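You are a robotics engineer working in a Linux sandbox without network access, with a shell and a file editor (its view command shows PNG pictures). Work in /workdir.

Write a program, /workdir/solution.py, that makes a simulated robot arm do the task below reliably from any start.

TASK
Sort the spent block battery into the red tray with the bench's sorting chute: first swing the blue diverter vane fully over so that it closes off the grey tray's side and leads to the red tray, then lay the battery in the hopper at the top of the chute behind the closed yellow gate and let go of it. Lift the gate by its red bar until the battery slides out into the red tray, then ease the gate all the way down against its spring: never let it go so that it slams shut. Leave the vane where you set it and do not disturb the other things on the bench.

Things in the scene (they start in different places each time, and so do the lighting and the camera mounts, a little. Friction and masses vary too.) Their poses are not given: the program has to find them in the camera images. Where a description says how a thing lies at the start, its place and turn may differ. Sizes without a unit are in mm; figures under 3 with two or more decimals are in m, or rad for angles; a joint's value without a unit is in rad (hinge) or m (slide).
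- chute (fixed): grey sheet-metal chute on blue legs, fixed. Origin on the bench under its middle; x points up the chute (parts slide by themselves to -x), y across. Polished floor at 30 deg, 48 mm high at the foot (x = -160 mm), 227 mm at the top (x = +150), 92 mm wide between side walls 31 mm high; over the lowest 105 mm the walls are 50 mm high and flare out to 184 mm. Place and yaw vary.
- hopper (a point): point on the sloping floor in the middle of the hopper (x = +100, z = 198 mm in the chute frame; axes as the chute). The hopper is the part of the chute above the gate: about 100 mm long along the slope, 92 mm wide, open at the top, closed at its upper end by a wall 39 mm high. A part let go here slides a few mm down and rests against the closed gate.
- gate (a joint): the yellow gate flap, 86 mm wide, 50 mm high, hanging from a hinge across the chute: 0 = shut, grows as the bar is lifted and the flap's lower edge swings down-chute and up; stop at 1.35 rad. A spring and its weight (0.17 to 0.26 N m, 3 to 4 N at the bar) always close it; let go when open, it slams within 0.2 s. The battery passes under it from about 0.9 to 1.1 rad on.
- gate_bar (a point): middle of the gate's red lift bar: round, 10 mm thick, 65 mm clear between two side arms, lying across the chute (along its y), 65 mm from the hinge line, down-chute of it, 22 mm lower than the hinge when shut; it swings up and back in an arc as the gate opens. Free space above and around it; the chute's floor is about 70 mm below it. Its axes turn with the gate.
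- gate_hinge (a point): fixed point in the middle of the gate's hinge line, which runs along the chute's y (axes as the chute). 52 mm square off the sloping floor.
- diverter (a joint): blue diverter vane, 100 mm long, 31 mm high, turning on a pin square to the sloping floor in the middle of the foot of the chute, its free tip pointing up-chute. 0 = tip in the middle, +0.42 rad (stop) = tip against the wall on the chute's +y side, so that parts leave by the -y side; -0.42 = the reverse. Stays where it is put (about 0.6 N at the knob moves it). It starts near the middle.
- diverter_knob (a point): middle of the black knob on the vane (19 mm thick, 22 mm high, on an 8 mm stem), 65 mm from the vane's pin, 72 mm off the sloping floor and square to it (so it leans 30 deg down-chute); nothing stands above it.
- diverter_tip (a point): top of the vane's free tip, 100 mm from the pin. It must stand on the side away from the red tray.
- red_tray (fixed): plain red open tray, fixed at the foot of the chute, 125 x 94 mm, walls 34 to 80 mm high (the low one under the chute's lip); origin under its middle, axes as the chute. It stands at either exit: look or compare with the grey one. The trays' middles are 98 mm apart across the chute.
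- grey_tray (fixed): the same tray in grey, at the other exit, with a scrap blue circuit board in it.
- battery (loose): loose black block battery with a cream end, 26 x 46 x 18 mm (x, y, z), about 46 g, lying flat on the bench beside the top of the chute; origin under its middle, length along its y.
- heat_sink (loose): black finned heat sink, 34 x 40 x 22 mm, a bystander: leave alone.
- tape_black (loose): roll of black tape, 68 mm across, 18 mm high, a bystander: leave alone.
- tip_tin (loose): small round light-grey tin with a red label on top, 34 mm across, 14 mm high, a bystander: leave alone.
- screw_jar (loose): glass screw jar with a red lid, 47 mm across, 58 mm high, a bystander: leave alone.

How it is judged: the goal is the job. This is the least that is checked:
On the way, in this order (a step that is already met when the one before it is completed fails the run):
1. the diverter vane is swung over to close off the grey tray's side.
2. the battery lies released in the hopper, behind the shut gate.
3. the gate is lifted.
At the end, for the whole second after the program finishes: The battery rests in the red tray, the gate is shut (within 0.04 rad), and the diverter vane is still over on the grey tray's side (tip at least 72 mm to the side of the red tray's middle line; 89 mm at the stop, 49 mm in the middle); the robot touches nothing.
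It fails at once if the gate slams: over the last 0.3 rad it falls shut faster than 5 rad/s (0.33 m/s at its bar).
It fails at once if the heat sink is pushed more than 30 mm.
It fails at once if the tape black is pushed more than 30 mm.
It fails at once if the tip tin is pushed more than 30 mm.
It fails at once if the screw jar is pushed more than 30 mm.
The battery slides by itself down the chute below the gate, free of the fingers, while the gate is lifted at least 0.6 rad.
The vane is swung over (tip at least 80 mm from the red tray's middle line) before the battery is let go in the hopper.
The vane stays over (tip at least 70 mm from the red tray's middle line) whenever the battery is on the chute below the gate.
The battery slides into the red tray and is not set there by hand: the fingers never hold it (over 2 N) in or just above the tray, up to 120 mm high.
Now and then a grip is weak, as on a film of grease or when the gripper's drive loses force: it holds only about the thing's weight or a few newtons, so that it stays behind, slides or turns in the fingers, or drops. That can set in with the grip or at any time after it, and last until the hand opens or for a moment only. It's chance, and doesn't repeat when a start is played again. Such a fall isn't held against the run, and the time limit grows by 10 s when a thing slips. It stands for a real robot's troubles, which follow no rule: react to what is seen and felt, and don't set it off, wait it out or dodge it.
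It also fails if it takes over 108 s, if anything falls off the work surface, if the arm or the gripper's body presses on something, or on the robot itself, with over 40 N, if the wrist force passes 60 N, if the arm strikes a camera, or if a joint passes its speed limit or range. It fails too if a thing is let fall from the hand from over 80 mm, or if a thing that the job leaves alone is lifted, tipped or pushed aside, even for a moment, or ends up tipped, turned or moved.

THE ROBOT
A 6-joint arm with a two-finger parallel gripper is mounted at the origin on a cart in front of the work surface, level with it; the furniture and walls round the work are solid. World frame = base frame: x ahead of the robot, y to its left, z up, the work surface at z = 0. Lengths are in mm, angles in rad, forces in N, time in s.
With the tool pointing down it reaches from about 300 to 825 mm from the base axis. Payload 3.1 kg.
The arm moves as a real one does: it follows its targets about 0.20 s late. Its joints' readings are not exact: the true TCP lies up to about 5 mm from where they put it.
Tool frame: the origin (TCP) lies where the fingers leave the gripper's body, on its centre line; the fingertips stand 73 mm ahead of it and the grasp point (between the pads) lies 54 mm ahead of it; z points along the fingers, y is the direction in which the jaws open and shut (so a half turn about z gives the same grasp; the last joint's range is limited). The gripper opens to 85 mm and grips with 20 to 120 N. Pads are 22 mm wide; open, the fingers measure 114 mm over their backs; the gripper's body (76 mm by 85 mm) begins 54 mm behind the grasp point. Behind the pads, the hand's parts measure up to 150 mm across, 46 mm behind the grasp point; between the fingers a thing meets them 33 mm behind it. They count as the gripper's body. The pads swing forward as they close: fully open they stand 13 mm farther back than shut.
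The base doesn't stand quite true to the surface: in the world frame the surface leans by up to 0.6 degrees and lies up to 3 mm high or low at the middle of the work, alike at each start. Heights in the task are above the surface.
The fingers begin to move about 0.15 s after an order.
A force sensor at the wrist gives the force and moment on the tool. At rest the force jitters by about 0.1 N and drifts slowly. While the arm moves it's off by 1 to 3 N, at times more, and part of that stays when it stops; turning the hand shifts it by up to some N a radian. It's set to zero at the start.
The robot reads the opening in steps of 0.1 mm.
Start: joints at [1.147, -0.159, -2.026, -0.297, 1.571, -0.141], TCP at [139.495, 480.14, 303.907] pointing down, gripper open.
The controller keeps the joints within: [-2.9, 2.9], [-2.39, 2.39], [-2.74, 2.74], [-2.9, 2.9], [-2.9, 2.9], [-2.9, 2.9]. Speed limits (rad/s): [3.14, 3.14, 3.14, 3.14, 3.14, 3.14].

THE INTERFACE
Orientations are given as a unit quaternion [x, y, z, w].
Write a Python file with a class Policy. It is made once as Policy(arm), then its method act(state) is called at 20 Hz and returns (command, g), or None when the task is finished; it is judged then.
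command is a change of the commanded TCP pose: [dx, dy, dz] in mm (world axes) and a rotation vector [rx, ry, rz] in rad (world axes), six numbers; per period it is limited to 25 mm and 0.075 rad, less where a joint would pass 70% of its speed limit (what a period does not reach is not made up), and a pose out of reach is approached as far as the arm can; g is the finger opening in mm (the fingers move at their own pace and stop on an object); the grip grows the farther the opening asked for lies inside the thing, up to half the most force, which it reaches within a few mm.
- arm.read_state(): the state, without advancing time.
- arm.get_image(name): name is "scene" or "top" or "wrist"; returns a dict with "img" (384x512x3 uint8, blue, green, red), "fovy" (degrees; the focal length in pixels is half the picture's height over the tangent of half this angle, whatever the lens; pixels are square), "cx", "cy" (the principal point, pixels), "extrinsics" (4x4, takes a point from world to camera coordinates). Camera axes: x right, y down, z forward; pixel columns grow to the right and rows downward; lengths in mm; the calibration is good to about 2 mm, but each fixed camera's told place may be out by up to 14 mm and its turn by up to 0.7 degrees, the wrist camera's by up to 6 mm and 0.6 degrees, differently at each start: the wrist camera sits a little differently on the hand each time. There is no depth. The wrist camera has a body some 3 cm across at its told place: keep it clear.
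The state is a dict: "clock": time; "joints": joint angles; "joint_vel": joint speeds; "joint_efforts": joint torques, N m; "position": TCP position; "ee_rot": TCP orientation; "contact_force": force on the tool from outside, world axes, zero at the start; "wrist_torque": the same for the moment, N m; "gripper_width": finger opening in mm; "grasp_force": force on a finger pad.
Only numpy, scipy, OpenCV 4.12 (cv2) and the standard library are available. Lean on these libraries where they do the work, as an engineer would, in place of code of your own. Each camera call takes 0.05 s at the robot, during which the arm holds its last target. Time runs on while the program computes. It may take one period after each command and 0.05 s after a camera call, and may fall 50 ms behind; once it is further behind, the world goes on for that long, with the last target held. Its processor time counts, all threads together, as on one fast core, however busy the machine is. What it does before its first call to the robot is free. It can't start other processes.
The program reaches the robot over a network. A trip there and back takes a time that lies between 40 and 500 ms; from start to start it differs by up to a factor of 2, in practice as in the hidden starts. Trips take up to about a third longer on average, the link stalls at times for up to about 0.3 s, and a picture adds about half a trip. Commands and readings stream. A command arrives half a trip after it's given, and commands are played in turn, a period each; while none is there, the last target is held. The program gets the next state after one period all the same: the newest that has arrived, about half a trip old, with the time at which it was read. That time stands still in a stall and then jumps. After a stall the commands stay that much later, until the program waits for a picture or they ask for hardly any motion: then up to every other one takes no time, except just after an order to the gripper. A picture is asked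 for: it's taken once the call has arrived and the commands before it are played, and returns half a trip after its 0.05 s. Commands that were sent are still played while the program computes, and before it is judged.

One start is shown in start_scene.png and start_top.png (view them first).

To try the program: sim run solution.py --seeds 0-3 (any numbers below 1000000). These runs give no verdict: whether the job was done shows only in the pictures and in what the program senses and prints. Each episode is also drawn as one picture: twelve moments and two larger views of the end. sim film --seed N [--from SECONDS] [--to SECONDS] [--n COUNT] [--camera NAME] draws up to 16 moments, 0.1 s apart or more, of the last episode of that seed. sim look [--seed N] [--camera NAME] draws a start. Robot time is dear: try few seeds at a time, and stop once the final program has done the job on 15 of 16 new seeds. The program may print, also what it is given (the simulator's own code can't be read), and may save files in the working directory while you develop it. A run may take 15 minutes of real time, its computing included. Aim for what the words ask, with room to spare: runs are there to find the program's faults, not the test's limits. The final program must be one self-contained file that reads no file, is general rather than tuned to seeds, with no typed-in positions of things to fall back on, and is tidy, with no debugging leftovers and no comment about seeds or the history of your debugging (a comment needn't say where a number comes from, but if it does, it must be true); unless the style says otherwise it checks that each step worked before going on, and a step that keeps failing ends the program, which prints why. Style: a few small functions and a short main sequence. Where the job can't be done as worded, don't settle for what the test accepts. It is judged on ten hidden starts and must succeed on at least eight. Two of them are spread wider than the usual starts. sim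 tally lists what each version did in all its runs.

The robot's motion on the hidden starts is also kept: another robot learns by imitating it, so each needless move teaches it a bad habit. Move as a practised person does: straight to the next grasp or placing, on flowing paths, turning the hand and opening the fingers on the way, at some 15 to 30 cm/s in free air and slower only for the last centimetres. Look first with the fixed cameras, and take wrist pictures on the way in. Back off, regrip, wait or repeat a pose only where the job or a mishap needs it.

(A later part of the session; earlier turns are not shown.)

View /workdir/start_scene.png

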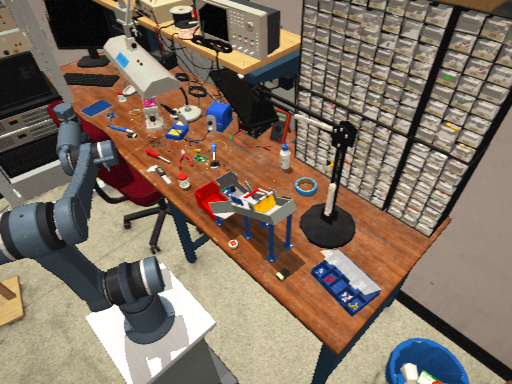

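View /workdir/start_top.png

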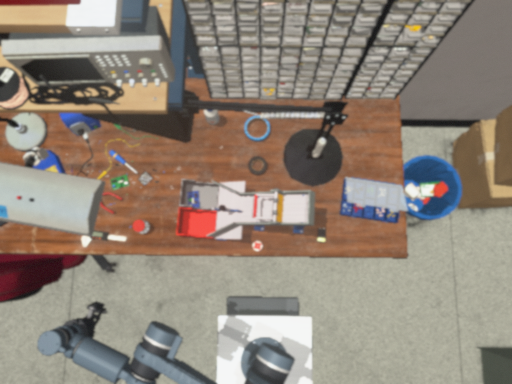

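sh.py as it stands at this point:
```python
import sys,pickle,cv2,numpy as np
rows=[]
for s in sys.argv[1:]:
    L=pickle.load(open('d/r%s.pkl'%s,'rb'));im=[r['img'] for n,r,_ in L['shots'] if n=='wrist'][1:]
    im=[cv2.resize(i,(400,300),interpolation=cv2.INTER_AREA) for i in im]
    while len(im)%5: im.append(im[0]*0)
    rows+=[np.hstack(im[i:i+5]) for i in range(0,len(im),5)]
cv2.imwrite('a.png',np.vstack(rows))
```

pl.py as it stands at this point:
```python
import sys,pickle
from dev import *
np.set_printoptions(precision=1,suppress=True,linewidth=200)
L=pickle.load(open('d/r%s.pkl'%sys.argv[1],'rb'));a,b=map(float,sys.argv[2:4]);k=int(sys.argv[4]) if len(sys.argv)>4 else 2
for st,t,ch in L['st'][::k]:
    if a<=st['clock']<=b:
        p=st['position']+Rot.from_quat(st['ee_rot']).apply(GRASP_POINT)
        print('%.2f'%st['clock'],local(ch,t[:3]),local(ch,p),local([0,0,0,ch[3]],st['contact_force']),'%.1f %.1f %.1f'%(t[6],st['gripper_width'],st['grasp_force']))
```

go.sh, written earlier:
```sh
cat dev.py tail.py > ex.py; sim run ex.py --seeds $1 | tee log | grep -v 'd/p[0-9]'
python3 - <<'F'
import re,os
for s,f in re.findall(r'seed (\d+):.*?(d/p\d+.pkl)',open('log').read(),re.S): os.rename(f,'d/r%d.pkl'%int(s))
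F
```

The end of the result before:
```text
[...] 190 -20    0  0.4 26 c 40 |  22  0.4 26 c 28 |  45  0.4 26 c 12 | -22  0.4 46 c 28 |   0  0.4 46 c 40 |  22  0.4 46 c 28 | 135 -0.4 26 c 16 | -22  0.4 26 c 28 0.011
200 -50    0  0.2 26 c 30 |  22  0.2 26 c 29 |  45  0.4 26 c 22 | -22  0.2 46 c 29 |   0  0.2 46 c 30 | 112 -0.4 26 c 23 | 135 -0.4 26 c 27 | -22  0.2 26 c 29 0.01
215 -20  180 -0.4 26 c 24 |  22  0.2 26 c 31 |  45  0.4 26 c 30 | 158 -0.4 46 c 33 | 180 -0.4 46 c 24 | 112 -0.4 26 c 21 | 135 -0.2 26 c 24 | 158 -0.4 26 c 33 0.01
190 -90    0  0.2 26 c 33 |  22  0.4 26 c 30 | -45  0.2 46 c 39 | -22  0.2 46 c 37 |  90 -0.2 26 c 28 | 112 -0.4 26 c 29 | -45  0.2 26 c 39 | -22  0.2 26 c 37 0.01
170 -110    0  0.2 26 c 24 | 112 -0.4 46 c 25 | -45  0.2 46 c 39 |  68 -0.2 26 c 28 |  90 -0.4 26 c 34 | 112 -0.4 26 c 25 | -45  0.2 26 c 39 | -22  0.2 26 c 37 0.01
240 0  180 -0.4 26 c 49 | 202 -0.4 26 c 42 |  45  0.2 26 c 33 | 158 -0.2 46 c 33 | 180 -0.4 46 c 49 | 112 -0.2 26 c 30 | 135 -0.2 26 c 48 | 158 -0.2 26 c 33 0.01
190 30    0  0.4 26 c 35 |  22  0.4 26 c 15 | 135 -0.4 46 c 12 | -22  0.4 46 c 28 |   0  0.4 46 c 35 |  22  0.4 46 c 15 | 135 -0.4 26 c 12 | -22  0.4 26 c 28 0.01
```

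```bash
cd /workdir; bash go.sh 2,5,8,10; python3 sh.py 2 5 8 10
```

View /workdir/a.png

```text
seed 2: ran (28.36 s)
  peaks (forces smoothed over 0.04 s; joint_speed as a share of its limit): {'wrist_N': 28.52, 'joint_speed': 0.34}
  printed:
    0.3 coarse [553.8   71.19  -0.    -1.71] -1.0 [-0.92 -3.17 -2.5 ] 0.264
    3.2 chute [539.35  68.74   2.31  -1.7 ] 0.038 0.53
    5.9 felt 1 -1.771
    5.9 rough [198.   -56.     0.     1.05] -0.524 0.2 46
    10.2 battery [194.47 -53.55   0.     1.16] 0.252 0.82
    12.5 grip True 44.07 56.282
    15.6 release
    17.9 chute [538.38  69.91   2.29  -1.7 ] 0.418 0.41 True [ 78.  82.  92. 217. 221.]
    20.3 bar True 9.88 3.715
    22.8 top False [125.   165.95 217.   222.   227.  ]
    25.2 down
    26.4 end True [34, 823] (array([537.76,  68.89,   2.28,  -1.7 ]), np.float64(0.42083580225121575))
seed 5: ran (28.65 s)
  peaks (forces smoothed over 0.04 s; joint_speed as a share of its limit): {'wrist_N': 21.43, 'joint_speed': 0.32}
  printed:
    0.4 coarse [515.79  24.98  -0.    -1.65] 1.0 [-1.58  5.58 -1.83] 0.765
    3.4 chute [513.71  26.02   1.33  -1.64] 0.116 0.42
    6.8 felt 1 0.949
    6.8 rough [195.   -23.     0.     1.83] 0.262 0.4 46
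    10.6 battery [192.54 -17.94   0.     1.84] 0.452 0.86
    13.0 grip True 43.94 64.196
    16.1 release
    18.4 chute [513.93  26.43   1.25  -1.65] -0.415 0.4 True [ 89.   93.  117.9 239.  246. ]
    20.6 bar True 9.62 7.432
    23.1 top False [229. 230. 231. 235. 239.]
    25.4 down
    26.8 end True [872] (array([513.13,  25.98,   1.24,  -1.65]), np.float64(-0.4210291226720138))
seed 8: ran (29.36 s)
  peaks (forces smoothed over 0.04 s; joint_speed as a share of its limit): {'wrist_N': 20.44, 'joint_speed': 0.32}
  printed:
    0.3 coarse [514.12  81.84  -0.    -1.71] 1.0 [ 1.92 -0.67  0.25] 0.588
    3.2 chute [509.97  88.15   1.15  -1.72] -0.011 0.36
    7.0 felt 3 1.838
    7.0 rough [204.   -32.     0.     1.31] -0.262 0.2 46
    11.0 battery [199.73 -29.93   0.     1.16] 0.368 0.83
    13.5 grip True 44.07 63.378
    16.8 release
    19.1 chute [508.9   89.05   1.07  -1.72] -0.412 0.5 True [ 82.  88.  97. 231. 232.]
    21.4 bar True 10.14 4.336
    23.9 top False [225. 225. 225. 225. 228.]
    26.3 down
    27.6 end True [1333] (array([508.33,  88.54,   1.06,  -1.72]), np.float64(-0.4202146621318243))
seed 10: ran (27.83 s)
  peaks (forces smoothed over 0.04 s; joint_speed as a share of its limit): {'wrist_N': 23.16, 'joint_speed': 0.32}
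  printed:
    0.2 coarse [540.87  58.28  -0.    -1.69] -1.0 [ 3.42 -2.17 -3.75] 0.503
    2.9 chute [538.55  55.06   1.78  -1.67] 0.055 0.48
    6.4 felt 3 1.106
    6.4 rough [210.   -35.     0.     1.57] 0.0 0.2 46
    10.4 battery [211.77 -36.17   0.     1.48] 0.454 0.7
    12.6 grip True 43.94 63.052
    15.8 release
    18.0 chute [539.34  55.39   1.76  -1.67] 0.421 0.55 True [ 72.  79.  91. 189. 195.]
    20.1 bar True 9.88 3.06
    22.6 top False [182. 182. 183. 186. 189.]
    24.9 down
    26.2 end True [1288] (array([539.03,  55.01,   1.76,  -1.67]), np.float64(0.4234244503935871))
seed 2 drawn, picture: /workdir/pics/film_31_2.png
seed 5 drawn, picture: /workdir/pics/film_31_5.png
seed 8 drawn, picture: /workdir/pics/film_31_8.png
seed 10 drawn, picture: /workdir/pics/film_31_10.png
4 run
```

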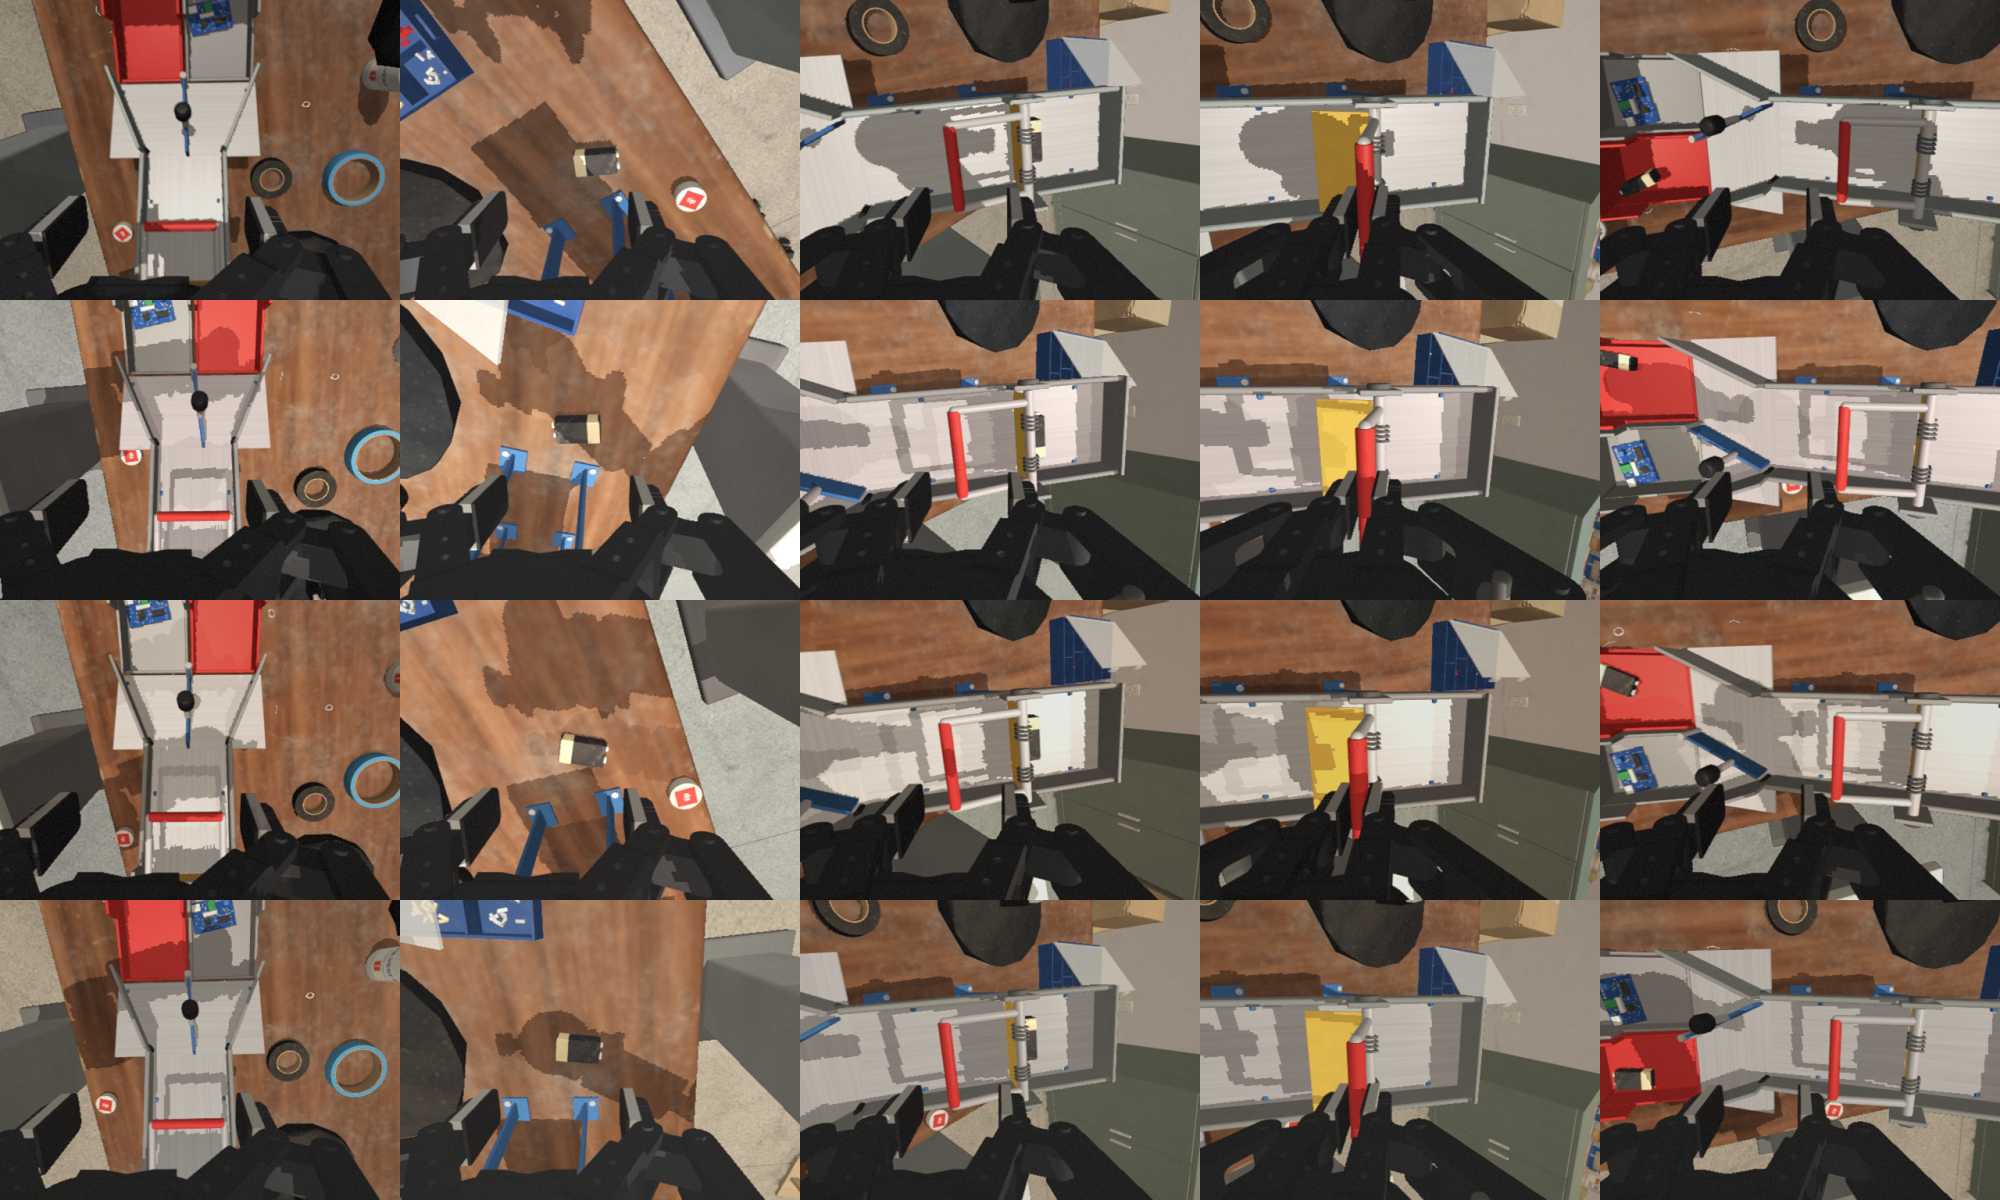

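```bash
cd /workdir; cat > pk.py <<'E'
import sys,pickle,numpy as np
for s in sys.argv[1:]:
    L=pickle.load(open('d/r%s.pkl'%s,'rb'));F=np.array([x[0]['contact_force'] for x in L['st']]);n=np.linalg.norm(F,axis=1)
    ks=[(k,a[0]) for k,a in L['notes'] if a[0] not in('rough','coarse')]+[(len(F),'')]
    print(s,' '.join('%s:%.0f'%(a,n[min(k,len(n)-1):k2+1].max()) for (k,a),(k2,_) in zip(ks,ks[1:])))
E
python3 pk.py 2 5 8 10; python3 pl.py 2 20.2 25.8 3; python3 pl.py 5 12.7 13.6; python3 pl.py 5 15.7 17.2
```

```text
2 chute:17 felt:29 battery:6 grip:9 release:5 chute:6 bar:20 top:14 down:7 end:2
5 chute:3 felt:8 battery:19 grip:9 release:7 chute:12 bar:26 top:11 down:6 end:3
8 chute:7 felt:13 battery:13 grip:14 release:13 chute:13 bar:26 top:19 down:12 end:7
10 chute:9 felt:15 battery:7 grip:7 release:4 chute:6 bar:25 top:13 down:6 end:2
20.27 [-27.2   0.  198. ] [-28.    0.  198.1] [-5.4  0.7 -3. ] 9.5 9.9 3.7
20.45 [-27.5   0.  198.9] [-28.  -0. 198.] [-5.8  1.6 -3.7] 9.5 9.6 8.0
20.57 [-28.8   0.  203.4] [-28.1  -0.  198. ] [-4.6  1.9 -3.3] 9.5 9.6 7.9
20.73 [-30.6  -0.  210.8] [-28.  -0. 198.] [-5.8  1.5 -3.6] 9.5 9.6 8.0
20.88 [-31.7  -0.  218.5] [-28.  -0. 198.] [-5.6  1.5 -3.7] 9.5 9.6 8.0
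21.06 [-32.   -0.  226.4] [-28.7  -0.2 200.3] [-14.7  10.8  -7.2] 9.5 9.6 8.8
21.20 [-31.4   0.  234.1] [-30.6  -0.2 206.6] [-16.2   9.   -6.3] 9.5 9.6 8.9
21.33 [-30.   -0.  241.7] [-32.1  -0.1 213.5] [-17.3   8.   -4.6] 9.5 9.6 8.9
21.50 [-27.8   0.  249.1] [-32.9  -0.1 222.5] [-17.7   6.9  -3.3] 9.5 9.6 8.9
21.65 [-24.8   0.  256.1] [-32.7  -0.1 230.7] [-15.9   5.4  -1.4] 9.5 9.6 8.6
21.79 [-21.1   0.  262.6] [-31.8  -0.1 238. ] [-9.6  7.9 -1.5] 9.5 9.6 8.0
21.95 [-16.7   0.  268.7] [-29.8  -0.4 245.5] [-7.8  7.2 -1. ] 9.5 9.6 7.9
22.07 [-13.1   0.  273. ] [-27.5  -0.6 251.3] [-7.9  6.2 -0.2] 9.5 9.6 7.8
22.25 [-11.9  -0.  274.3] [-23.5  -0.7 259. ] [-7.3  4.4  0. ] 9.5 9.6 7.8
22.38 [-11.9  -0.  274.4] [-19.8  -0.8 264.4] [-7.1  4.   0.9] 9.5 9.6 7.7
22.53 [-11.9  -0.  274.4] [-16.   -0.9 268.8] [-6.2  2.   0.5] 9.5 9.6 7.7
22.71 [-11.9  -0.  274.4] [-13.7  -1.  270.8] [-5.5  1.8  0.9] 9.5 9.6 7.7
23.20 [-11.9   0.  274.3] [-13.2  -1.  271.3] [-5.6  2.7  0.3] 9.5 9.6 7.6
23.35 [-13.3   0.  272.8] [-13.2  -1.  271.3] [-5.5  2.7  0.3] 9.5 9.6 7.6
23.47 [-17.5   0.  267.6] [-13.2  -1.  271.3] [-5.5  2.7  0.3] 9.5 9.6 7.6
23.62 [-22.4   0.  260.4] [-13.2  -1.  271.3] [-5.5  2.7  0.3] 9.5 9.6 7.6
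23.79 [-26.4   0.  252.5] [-13.3  -1.  271.2] [-4.5  2.4  0.7] 9.5 9.6 7.6
23.95 [-29.4  -0.  244.1] [-17.   -1.  267.1] [-4.9 -2.8  2. ] 9.5 9.6 7.8
24.09 [-31.2   0.  235.3] [-21.3  -0.9 261.2] [-2.6 -9.8 -0.2] 9.5 9.6 7.6
24.24 [-32.   -0.  226.2] [-25.5  -0.9 253.4] [ -4.3 -10.7   0.7] 9.5 9.6 7.8
24.40 [-31.6  -0.  217.1] [-28.9  -1.  244.5] [ -6.1 -10.7   0.5] 9.5 9.6 8.1
24.54 [-30.4  -0.  209.1] [-30.9  -1.  236. ] [ -7.6 -10.    0.6] 9.5 9.6 8.3
24.69 [-29.    0.  203.7] [-31.9  -1.1 226.9] [-9.3 -9.4 -1.2] 9.5 9.6 8.5
24.84 [-27.8   0.  199.9] [-31.7  -1.1 218. ] [-9.6 -7.6 -2. ] 9.5 9.6 8.5
24.97 [-27.2  -0.  198.2] [-31.1  -1.2 212.1] [-5.9 -5.5 -2.2] 9.5 9.6 8.3
25.06 [-27.2   0.  198. ] [-30.5  -1.2 208.7] [-2.5 -5.  -1.5] 9.5 9.6 8.2
25.30 [-27.2   0.  198. ] [-28.5  -1.1 201.1] [-2.3 -6.5 -1.9] 9.8 9.6 8.2
25.44 [-27.3   0.  198.1] [-28.1  -1.1 199.9] [-2.  -6.8 -1.6] 14.5 9.6 8.2
25.60 [-30.7  -0.  201.8] [-28.   -1.1 199.5] [-1.6 -6.8 -1.7] 24.8 9.8 5.4
25.73 [-41.7   0.  213.6] [-27.3  -0.4 199.6] [-1.4 -3.7 -1.7] 31.5 12.0 1.7
12.76 [192.5 -17.9  22.5] [192.9 -17.8  23.2] [ 5.8  3.7 -1.1] 12.0 65.5 0.0
12.83 [192.5 -17.9  22.5] [192.7 -17.8  22.9] [ 5.8  3.6 -1.1] 12.0 55.0 0.0
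12.96 [192.5 -17.9  22.5] [193.1 -17.2  23.2] [ 7.8  2.7 17.3] 12.0 43.9 64.2
13.05 [192.8 -17.9  23.1] [193.3 -17.3  23.3] [6.3 3.3 3.1] 12.0 43.9 62.2
13.15 [194.1 -17.5  26.2] [193.3 -17.4  23.1] [ 5.6  3.8 -1.1] 12.0 44.5 51.7
13.20 [197.  -16.7  33.5] [193.  -17.6  22.8] [6.2 3.7 0.3] 12.0 45.2 24.3
13.36 [201.9 -15.3  45.6] [192.7 -17.7  22.7] [6.5 3.5 0.6] 12.0 45.4 19.5
13.45 [209.2 -13.3  63.3] [192.6 -17.8  22.7] [6.3 4.6 1. ] 12.0 45.4 19.5
13.55 [218.4 -10.8  86.2] [191.1 -20.6  21.7] [ 6.2  3.3 -1.5] 12.0 45.4 19.4
15.76 [ 90.2   0.  228.9] [ 84.3   0.4 263.7] [ 3.6  2.3 -0.9] 45.4 44.1 65.5
15.85 [ 90.4   0.  225.1] [ 84.1   0.3 253.9] [ 4.2  3.  -0.5] 45.4 44.8 39.7
15.93 [ 90.5   0.  222.8] [ 84.8   0.5 247.8] [ 4.1  2.  -0.1] 45.4 45.4 20.9
16.04 [ 90.5   0.  222.1] [ 85.4   0.4 239.6] [ 3.7  2.4 -0.2] 45.4 45.5 17.9
16.13 [ 90.5   0.  222.1] [ 86.5   0.3 234.3] [4.2 2.7 0. ] 45.4 45.5 17.9
16.25 [ 90.5   0.  222.1] [ 88.1   0.2 228.7] [ 4.3  2.5 -0.3] 55.0 45.5 17.9
16.36 [ 90.5   0.  222.1] [ 89.3   0.1 225.1] [ 3.9  2.5 -0.1] 55.0 45.5 17.9
16.45 [ 90.4   0.  223. ] [ 89.9   0.  223.4] [ 3.9  2.8 -0.2] 55.0 45.5 17.9
16.56 [ 89.7   0.  228.5] [ 90.3   0.  222.6] [ 4.   2.8 -0.2] 55.0 45.5 17.9
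16.64 [ 88.1   0.  240.7] [ 90.4   0.1 222.5] [3.7 2.5 0.6] 55.0 52.5 0.0
16.74 [ 85.9   0.  257.3] [ 90.5   0.1 222.5] [3.7 2.6 0.3] 55.0 55.0 0.0
16.83 [ 82.1   0.  272.1] [ 90.5   0.1 222.5] [3.9 2.7 0.6] 54.9 55.0 0.0
16.95 [ 74.9   0.  280.3] [ 90.2  -2.4 222.8] [ 4.1  2.3 -1.5] 54.4 55.0 0.0
17.06 [ 64.2   0.  281.8] [ 89.9  -1.  237. ] [3.9 3.3 0.5] 53.7 55.0 0.0
17.16 [ 52.2   0.  280.6] [ 88.2  -0.6 251.4] [4.3 3.7 0.5] 52.9 55.0 0.0
```

```bash
cd /workdir; python3 pl.py 5 13 16 3; for s in 2 8 10; do python3 pl.py $s 12.5 16.5 4 | awk '{printf "%s/%s/%s ",$(NF-2),$(NF-1),$NF}'; echo; done
```

```text
13.00 [192.6 -17.9  22.6] [193.3 -17.3  23.3] [6.  2.8 6.1] 12.0 43.9 62.5
13.15 [194.1 -17.5  26.2] [193.3 -17.4  23.1] [ 5.6  3.8 -1.1] 12.0 44.5 51.7
13.29 [199.2 -16.1  38.9] [192.8 -17.7  22.7] [6.5 3.5 0.6] 12.0 45.4 19.7
13.45 [209.2 -13.3  63.3] [192.6 -17.8  22.7] [6.3 4.6 1. ] 12.0 45.4 19.5
13.61 [223.1  -9.5  98.8] [190.7 -21.1  23.8] [ 5.1  2.8 -2.9] 12.0 45.4 19.3
13.73 [232.7  -7.  138.1] [193.7 -16.9  38. ] [ 6.4  4.3 -2. ] 12.0 45.4 19.4
13.91 [235.6  -6.5 179.3] [204.7 -12.5  67.5] [ 5.8  3.7 -2.1] 12.0 45.4 19.3
14.04 [236.9  -6.5 220.9] [215.5  -9.   96.9] [ 5.5  3.8 -3. ] 12.0 45.4 19.3
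14.19 [238.2  -6.5 262.5] [225.1  -6.7 134.9] [ 4.8  3.6 -1.4] 12.0 45.4 19.3
14.36 [235.   -6.3 299.6] [231.8  -6.4 180.1] [ 6.1  4.  -1.9] 12.0 45.4 19.3
14.49 [211.3  -5.3 316.5] [234.5  -6.3 216.8] [ 5.5  3.4 -1.5] 12.0 45.4 19.3
14.64 [172.1  -3.5 318. ] [235.7  -5.9 257.9] [ 5.7  3.7 -0.6] 12.0 45.4 19.3
14.81 [131.5  -1.8 317.8] [229.5  -6.2 294.2] [ 7.3  2.9 -0.6] 12.1 45.4 19.4
14.93 [100.3  -0.4 311.6] [208.6  -4.5 311.2] [5.8 3.5 0.5] 15.0 45.4 19.4
15.11 [ 90.4  -0.  291.2] [166.1  -2.6 316.4] [ 4.2  2.5 -0.7] 24.6 45.4 19.3
15.26 [ 89.8   0.  265.5] [126.8  -0.6 315.8] [ 4.4  1.4 -0.1] 36.6 45.4 19.3
15.39 [ 89.7   0.  247. ] [ 99.5   0.7 308. ] [ 4.4  2.7 -0.3] 44.0 44.1 65.5
15.53 [ 89.9   0.  238. ] [ 88.    0.4 292.2] [ 2.6  1.8 -0.4] 45.4 44.1 65.5
15.71 [ 90.2  -0.  231.2] [ 84.6   0.5 270.2] [ 3.9  2.8 -1.1] 45.4 44.1 65.5
15.85 [ 90.4   0.  225.1] [ 84.1   0.3 253.9] [ 4.2  3.  -0.5] 45.4 44.8 39.7
15.97 [ 90.5   0.  222.3] [ 85.    0.4 244. ] [ 4.1  2.2 -0. ] 45.4 45.5 18.0
12.0/43.9/62.2 12.0/43.9/62.7 12.0/43.9/61.8 12.0/43.9/61.8 12.0/43.9/61.8 12.0/43.9/61.8 12.0/43.9/61.8 12.0/43.9/61.8 12.0/43.9/61.8 13.4/43.9/61.8 24.6/43.9/61.8 39.9/43.9/61.8 45.3/43.9/61.8 45.4/43.9/61.8 45.4/45.5/17.1 45.4/45.5/16.3 55.0/45.5/16.3 55.0/45.5/16.3 55.0/54.9/0.0 54.7/55.0/0.0 
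68.0/68.0/0.0 68.0/68.0/0.0 12.0/68.0/0.0 12.0/68.0/0.0 12.0/52.5/0.0 12.0/44.1/63.4 12.0/44.1/63.5 12.0/44.1/63.0 12.0/44.1/62.7 12.0/44.1/62.7 12.0/44.1/62.7 12.0/45.8/6.5 12.0/43.4/61.0 12.0/43.4/61.0 12.0/43.4/61.0 15.0/43.4/61.0 28.7/43.4/61.0 42.4/43.4/61.1 45.4/43.4/61.1 45.4/43.4/61.1 
12.0/43.9/62.4 12.0/43.9/62.6 12.0/43.9/62.7 12.0/43.9/61.9 12.0/43.9/61.9 12.0/43.9/61.9 12.0/43.9/61.9 12.0/43.9/61.9 12.0/43.9/61.9 12.0/43.9/61.9 15.0/43.9/61.9 28.7/43.9/61.9 42.4/43.9/61.9 45.4/43.9/61.9 45.4/43.9/61.9 45.4/45.5/18.4 45.4/45.5/17.7 55.0/45.5/17.7 55.0/45.5/17.7 55.0/55.0/0.0
```

```bash
cd /workdir; cat > t10.py <<'E'
from dev import *
import pickle
d=pickle.load(open('d/e1189.pkl','rb'));L=pickle.load(open('d/r11.pkl','rb'));g=pickle.load(open('d/g09.pkl','rb'))
im=[d['shots'][7][0]['img'],d['shots'][8][0]['img'],d['shots'][5][0]['img'],L['shots'][4][1]['img']]
im=[cv2.resize(i,None,fx=2,fy=2,interpolation=2) for i in im]
cv2.imwrite('a.png',np.vstack([np.hstack(im[:2]),np.hstack(im[2:])]))
cv2.imwrite('b.png',np.hstack([cv2.resize(g[n]['img'],None,fx=2,fy=2,interpolation=2) for n in('top','scene')]))
E
python3 t10.py; python3 pk.py 11
```

View /workdir/a.png

View /workdir/b.png

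```text
11 chute:6 felt:8 battery:4 grip:10 release:6 chute:6 bar:25 top:18 down:10 end:4
```

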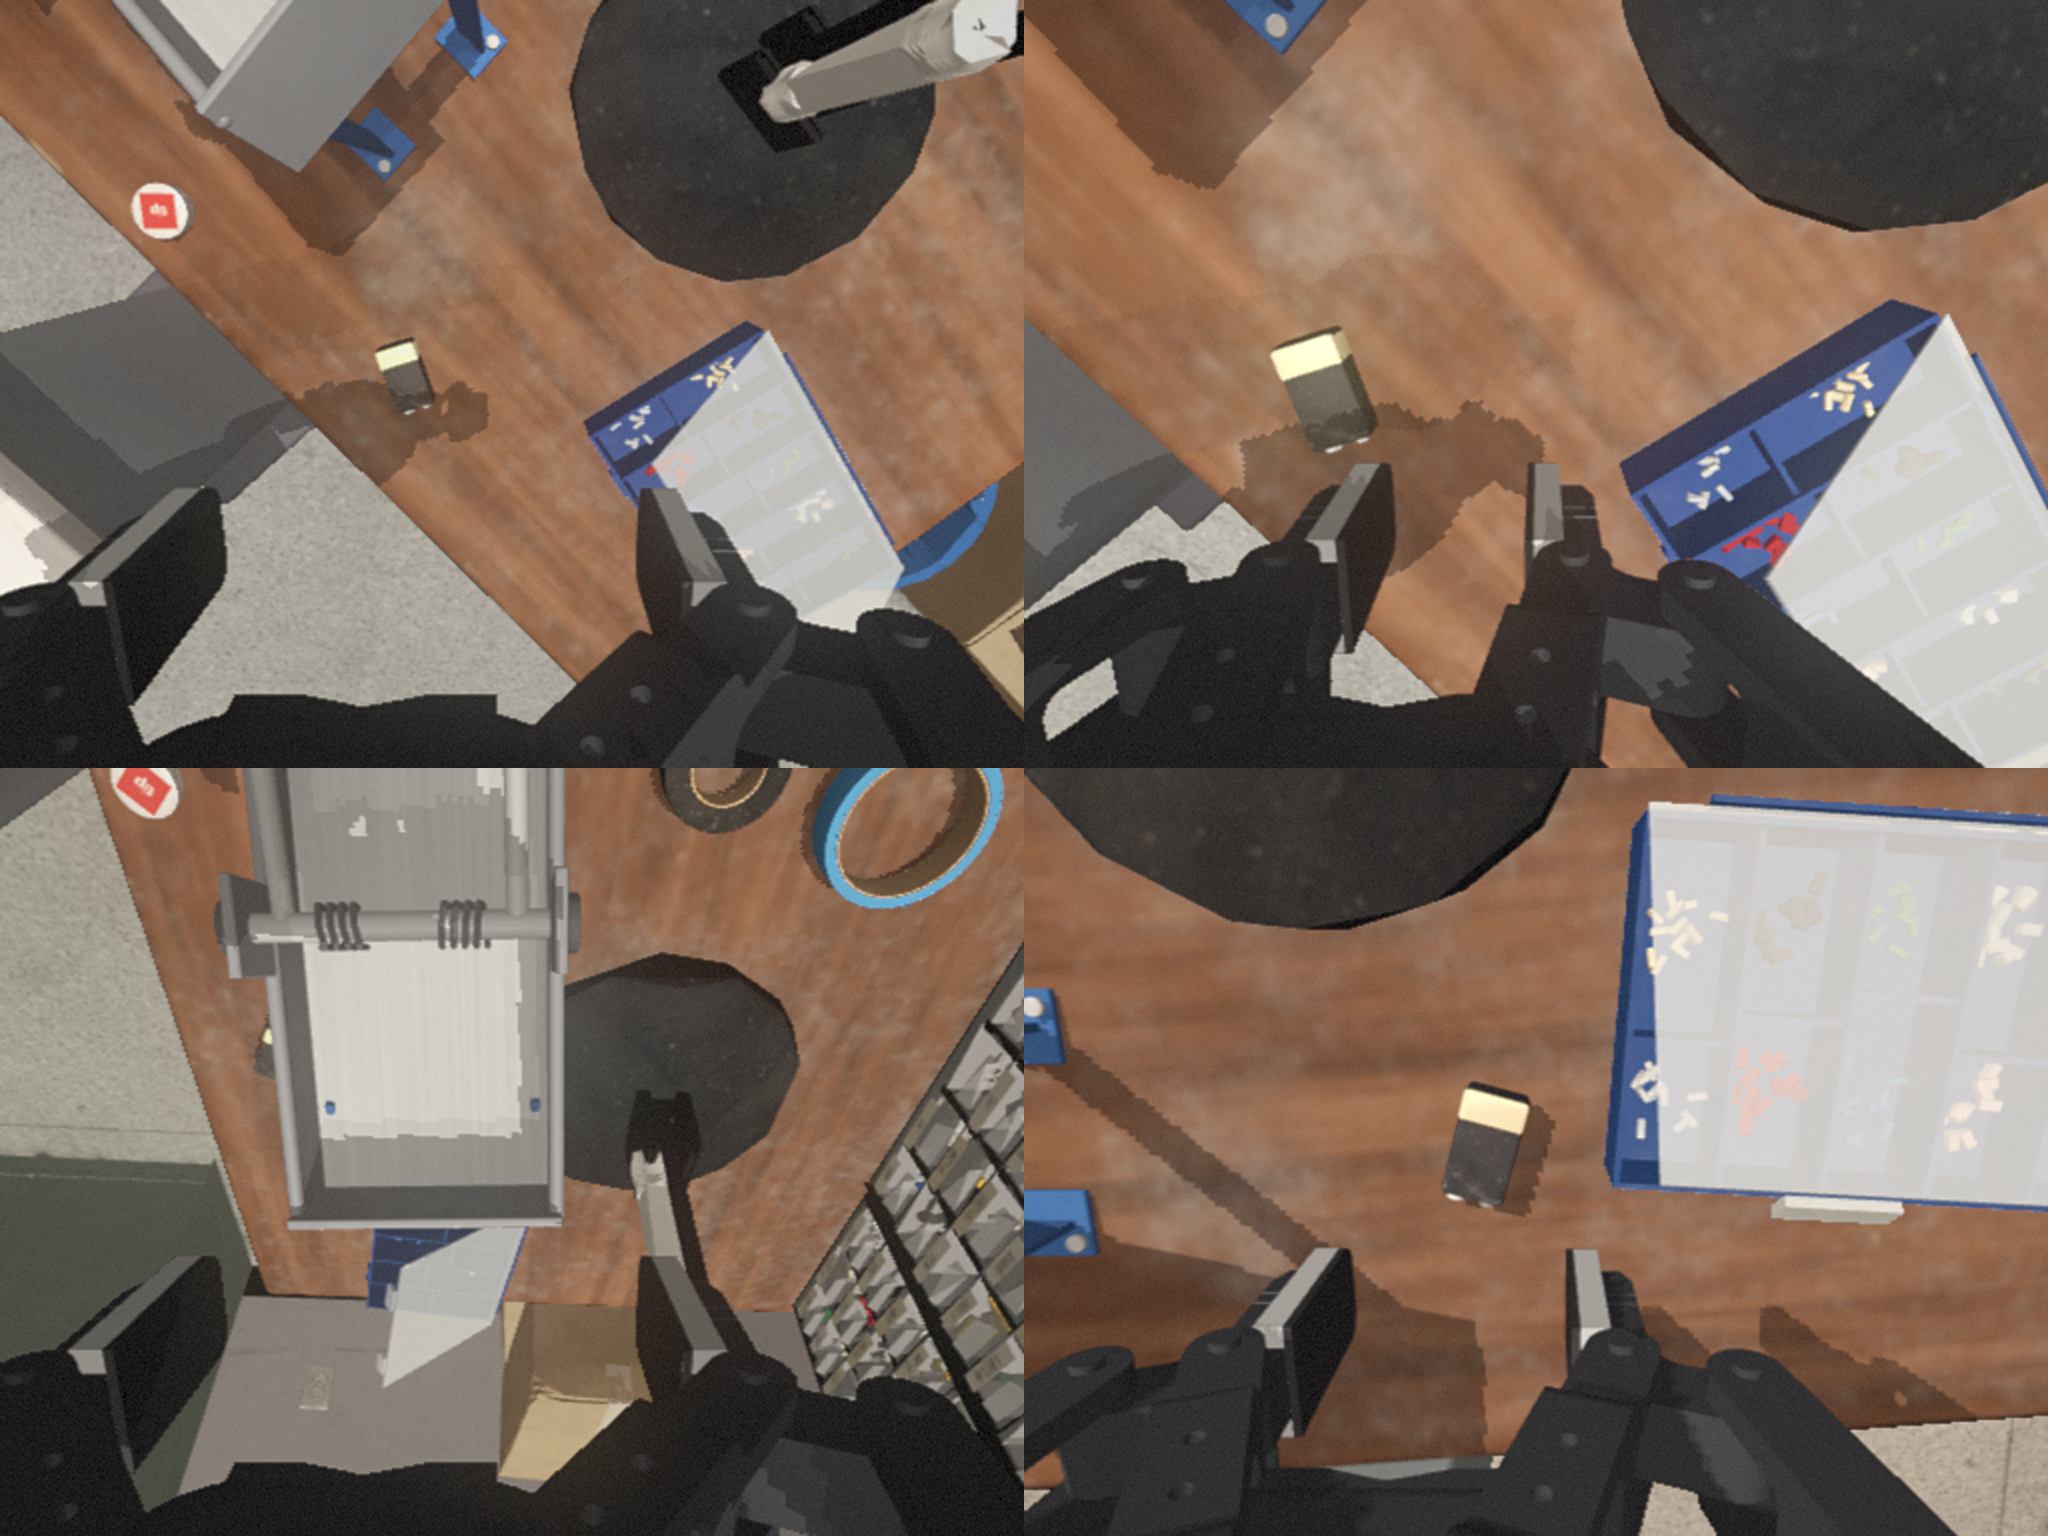

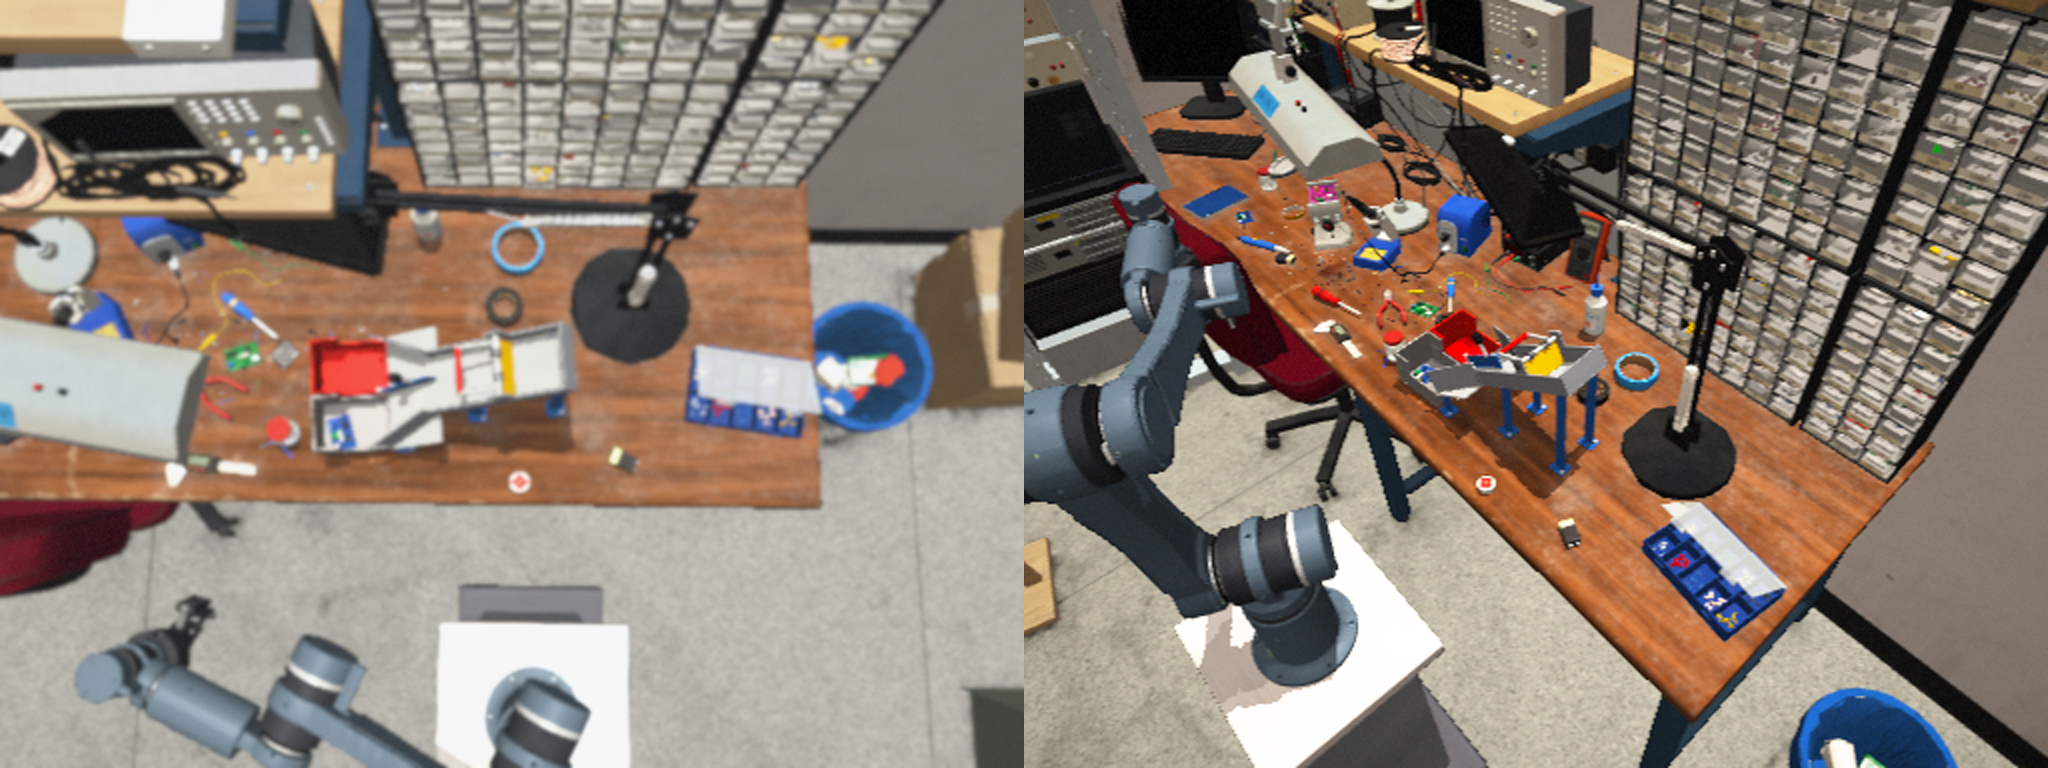

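```bash
cd /workdir; cat > t11.py <<'E'
from dev import *
import pickle,glob
np.set_printoptions(precision=0,suppress=True,linewidth=200)
d=pickle.load(open('d/e1189.pkl','rb'));g=pickle.load(open('d/g09.pkl','rb'))
def tri(vs,ps):
    r=least_squares(lambda x:np.ravel([v.project(x)-np.array(p)/2 for v,p in zip(vs,ps)]),[500,0,50]);return r.x,r.fun
W=[View(d['shots'][i][0],[-2.4,0,1.5]) for i in(7,8)];F=[View(g[n]) for n in('top','scene')]
print('lid front',tri(W,[(652,463),(744,578)]),'hinge',tri(W,[(767,331),(924,316)]),'boxfront',tri(W,[(590,432),(608,493)]))
print('lamp',tri(F,[(186,457),(288,176)]),tri(F,[(205,354),(357,152)]),'pole',tri(F,[(648,270),(666,370)]),tri(F,[(675,210),(700,255)]))
for i,f in enumerate(sorted(glob.glob('d/g*.pkl'))):
    g=pickle.load(open(f,'rb'));t=View(g['top']);ch,_=find_chute(t);b=find_battery([align_to_gate(v,ch) for v in(t,View(g['scene']))],ch,(300,-60),160)
    m=tint(t.img,0,2)>0.2;B=[t.on_level(x,20) for x in blobs(m,100)];B=[x for x in B if x[:,1].mean()<-250 and x[:,1].mean()>-520]
    P=np.vstack(B);print(i,placed(ch,b[:3]),np.degrees(b[3]+ch[3]).round(),P.min(0),P.max(0),np.linalg.norm(P-placed(ch,b[:3]),axis=1).min().round())
E
python3 t11.py
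```

```text
lid front (array([ 526., -263.,  123.]), array([-1.,  1.,  0., -0.])) hinge (array([ 627., -281.,   39.]), array([ 0.,  1., -0., -0.])) boxfront (array([ 504., -248.,   63.]), array([-1.,  0.,  1., -0.]))
lamp (array([394., 427., 484.]), array([-2.,  3.,  5., -1.])) (array([519., 412., 489.]), array([-1.,  2.,  4., -1.])) pole (array([ 707., -161.,  240.]), array([-2.,  2.,  3., -1.])) (array([ 717., -166.,  468.]), array([-1.,  1.,  1., -0.]))
0 [ 417. -217.   -0.] 51.0 [ 479. -464.   20.] [ 531. -267.   20.] 105.0
1 [ 503. -174.   -0.] 7.0 [ 467. -438.   20.] [ 526. -246.   20.] 76.0
2 [ 469. -119.   -0.] -38.0 [ 489. -460.   20.] [ 552. -263.   20.] 153.0
3 [ 507. -202.   -0.] 76.0 [ 477. -475.   20.] [ 528. -278.   20.] 79.0
4 [ 439. -144.   -0.] -38.0 [ 461. -451.   20.] [ 558. -259.   20.] 127.0
5 [ 479. -167.   -0.] 11.0 [ 471. -456.   20.] [ 568. -264.   20.] 102.0
6 [ 470. -114.   -0.] -77.0 [ 480. -462.   20.] [ 540. -272.   20.] 164.0
7 [ 446. -180.   -0.] 69.0 [ 485. -461.   20.] [ 578. -266.   20.] 110.0
8 [ 455. -115.   -0.] -23.0 [ 474. -472.   20.] [ 573. -274.   20.] 168.0
9 [ 441. -148.   -0.] 64.0 [ 489. -458.   20.] [ 584. -262.   20.] 138.0
10 [ 479. -148.   -0.] -7.0 [ 474. -452.   20.] [ 533. -259.   20.] 115.0
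11 [ 496. -216.   -0.] -5.0 [ 461. -464.   20.] [ 512. -264.   20.] 53.0
12 [ 490. -176.   -0.] -97.0 [ 474. -449.   20.] [ 570. -253.   20.] 80.0
13 [ 417. -313.   -0.] 10.0 [ 490. -450.   20.] [ 550. -259.   20.] 92.0
14 [ 413. -166.   -0.] 21.0 [ 478. -446.   20.] [ 572. -252.   20.] 128.0
15 [ 424. -111.   -0.] -77.0 [ 479. -450.   20.] [ 570. -260.   20.] 172.0
16 [ 421. -278.   -0.] 27.0 [ 470. -476.   20.] [ 564. -279.   20.] 74.0
17 [ 401. -210.   -0.] -32.0 [ 464. -442.   20.] [ 511. -258.   20.] 102.0
18 [ 509. -188.   -0.] 37.0 [ 479. -445.   20.] [ 533. -252.   20.] 67.0
19 [ 527. -169.   -0.] -17.0 [ 492. -442.   20.] [ 583. -246.   20.] 80.0
```

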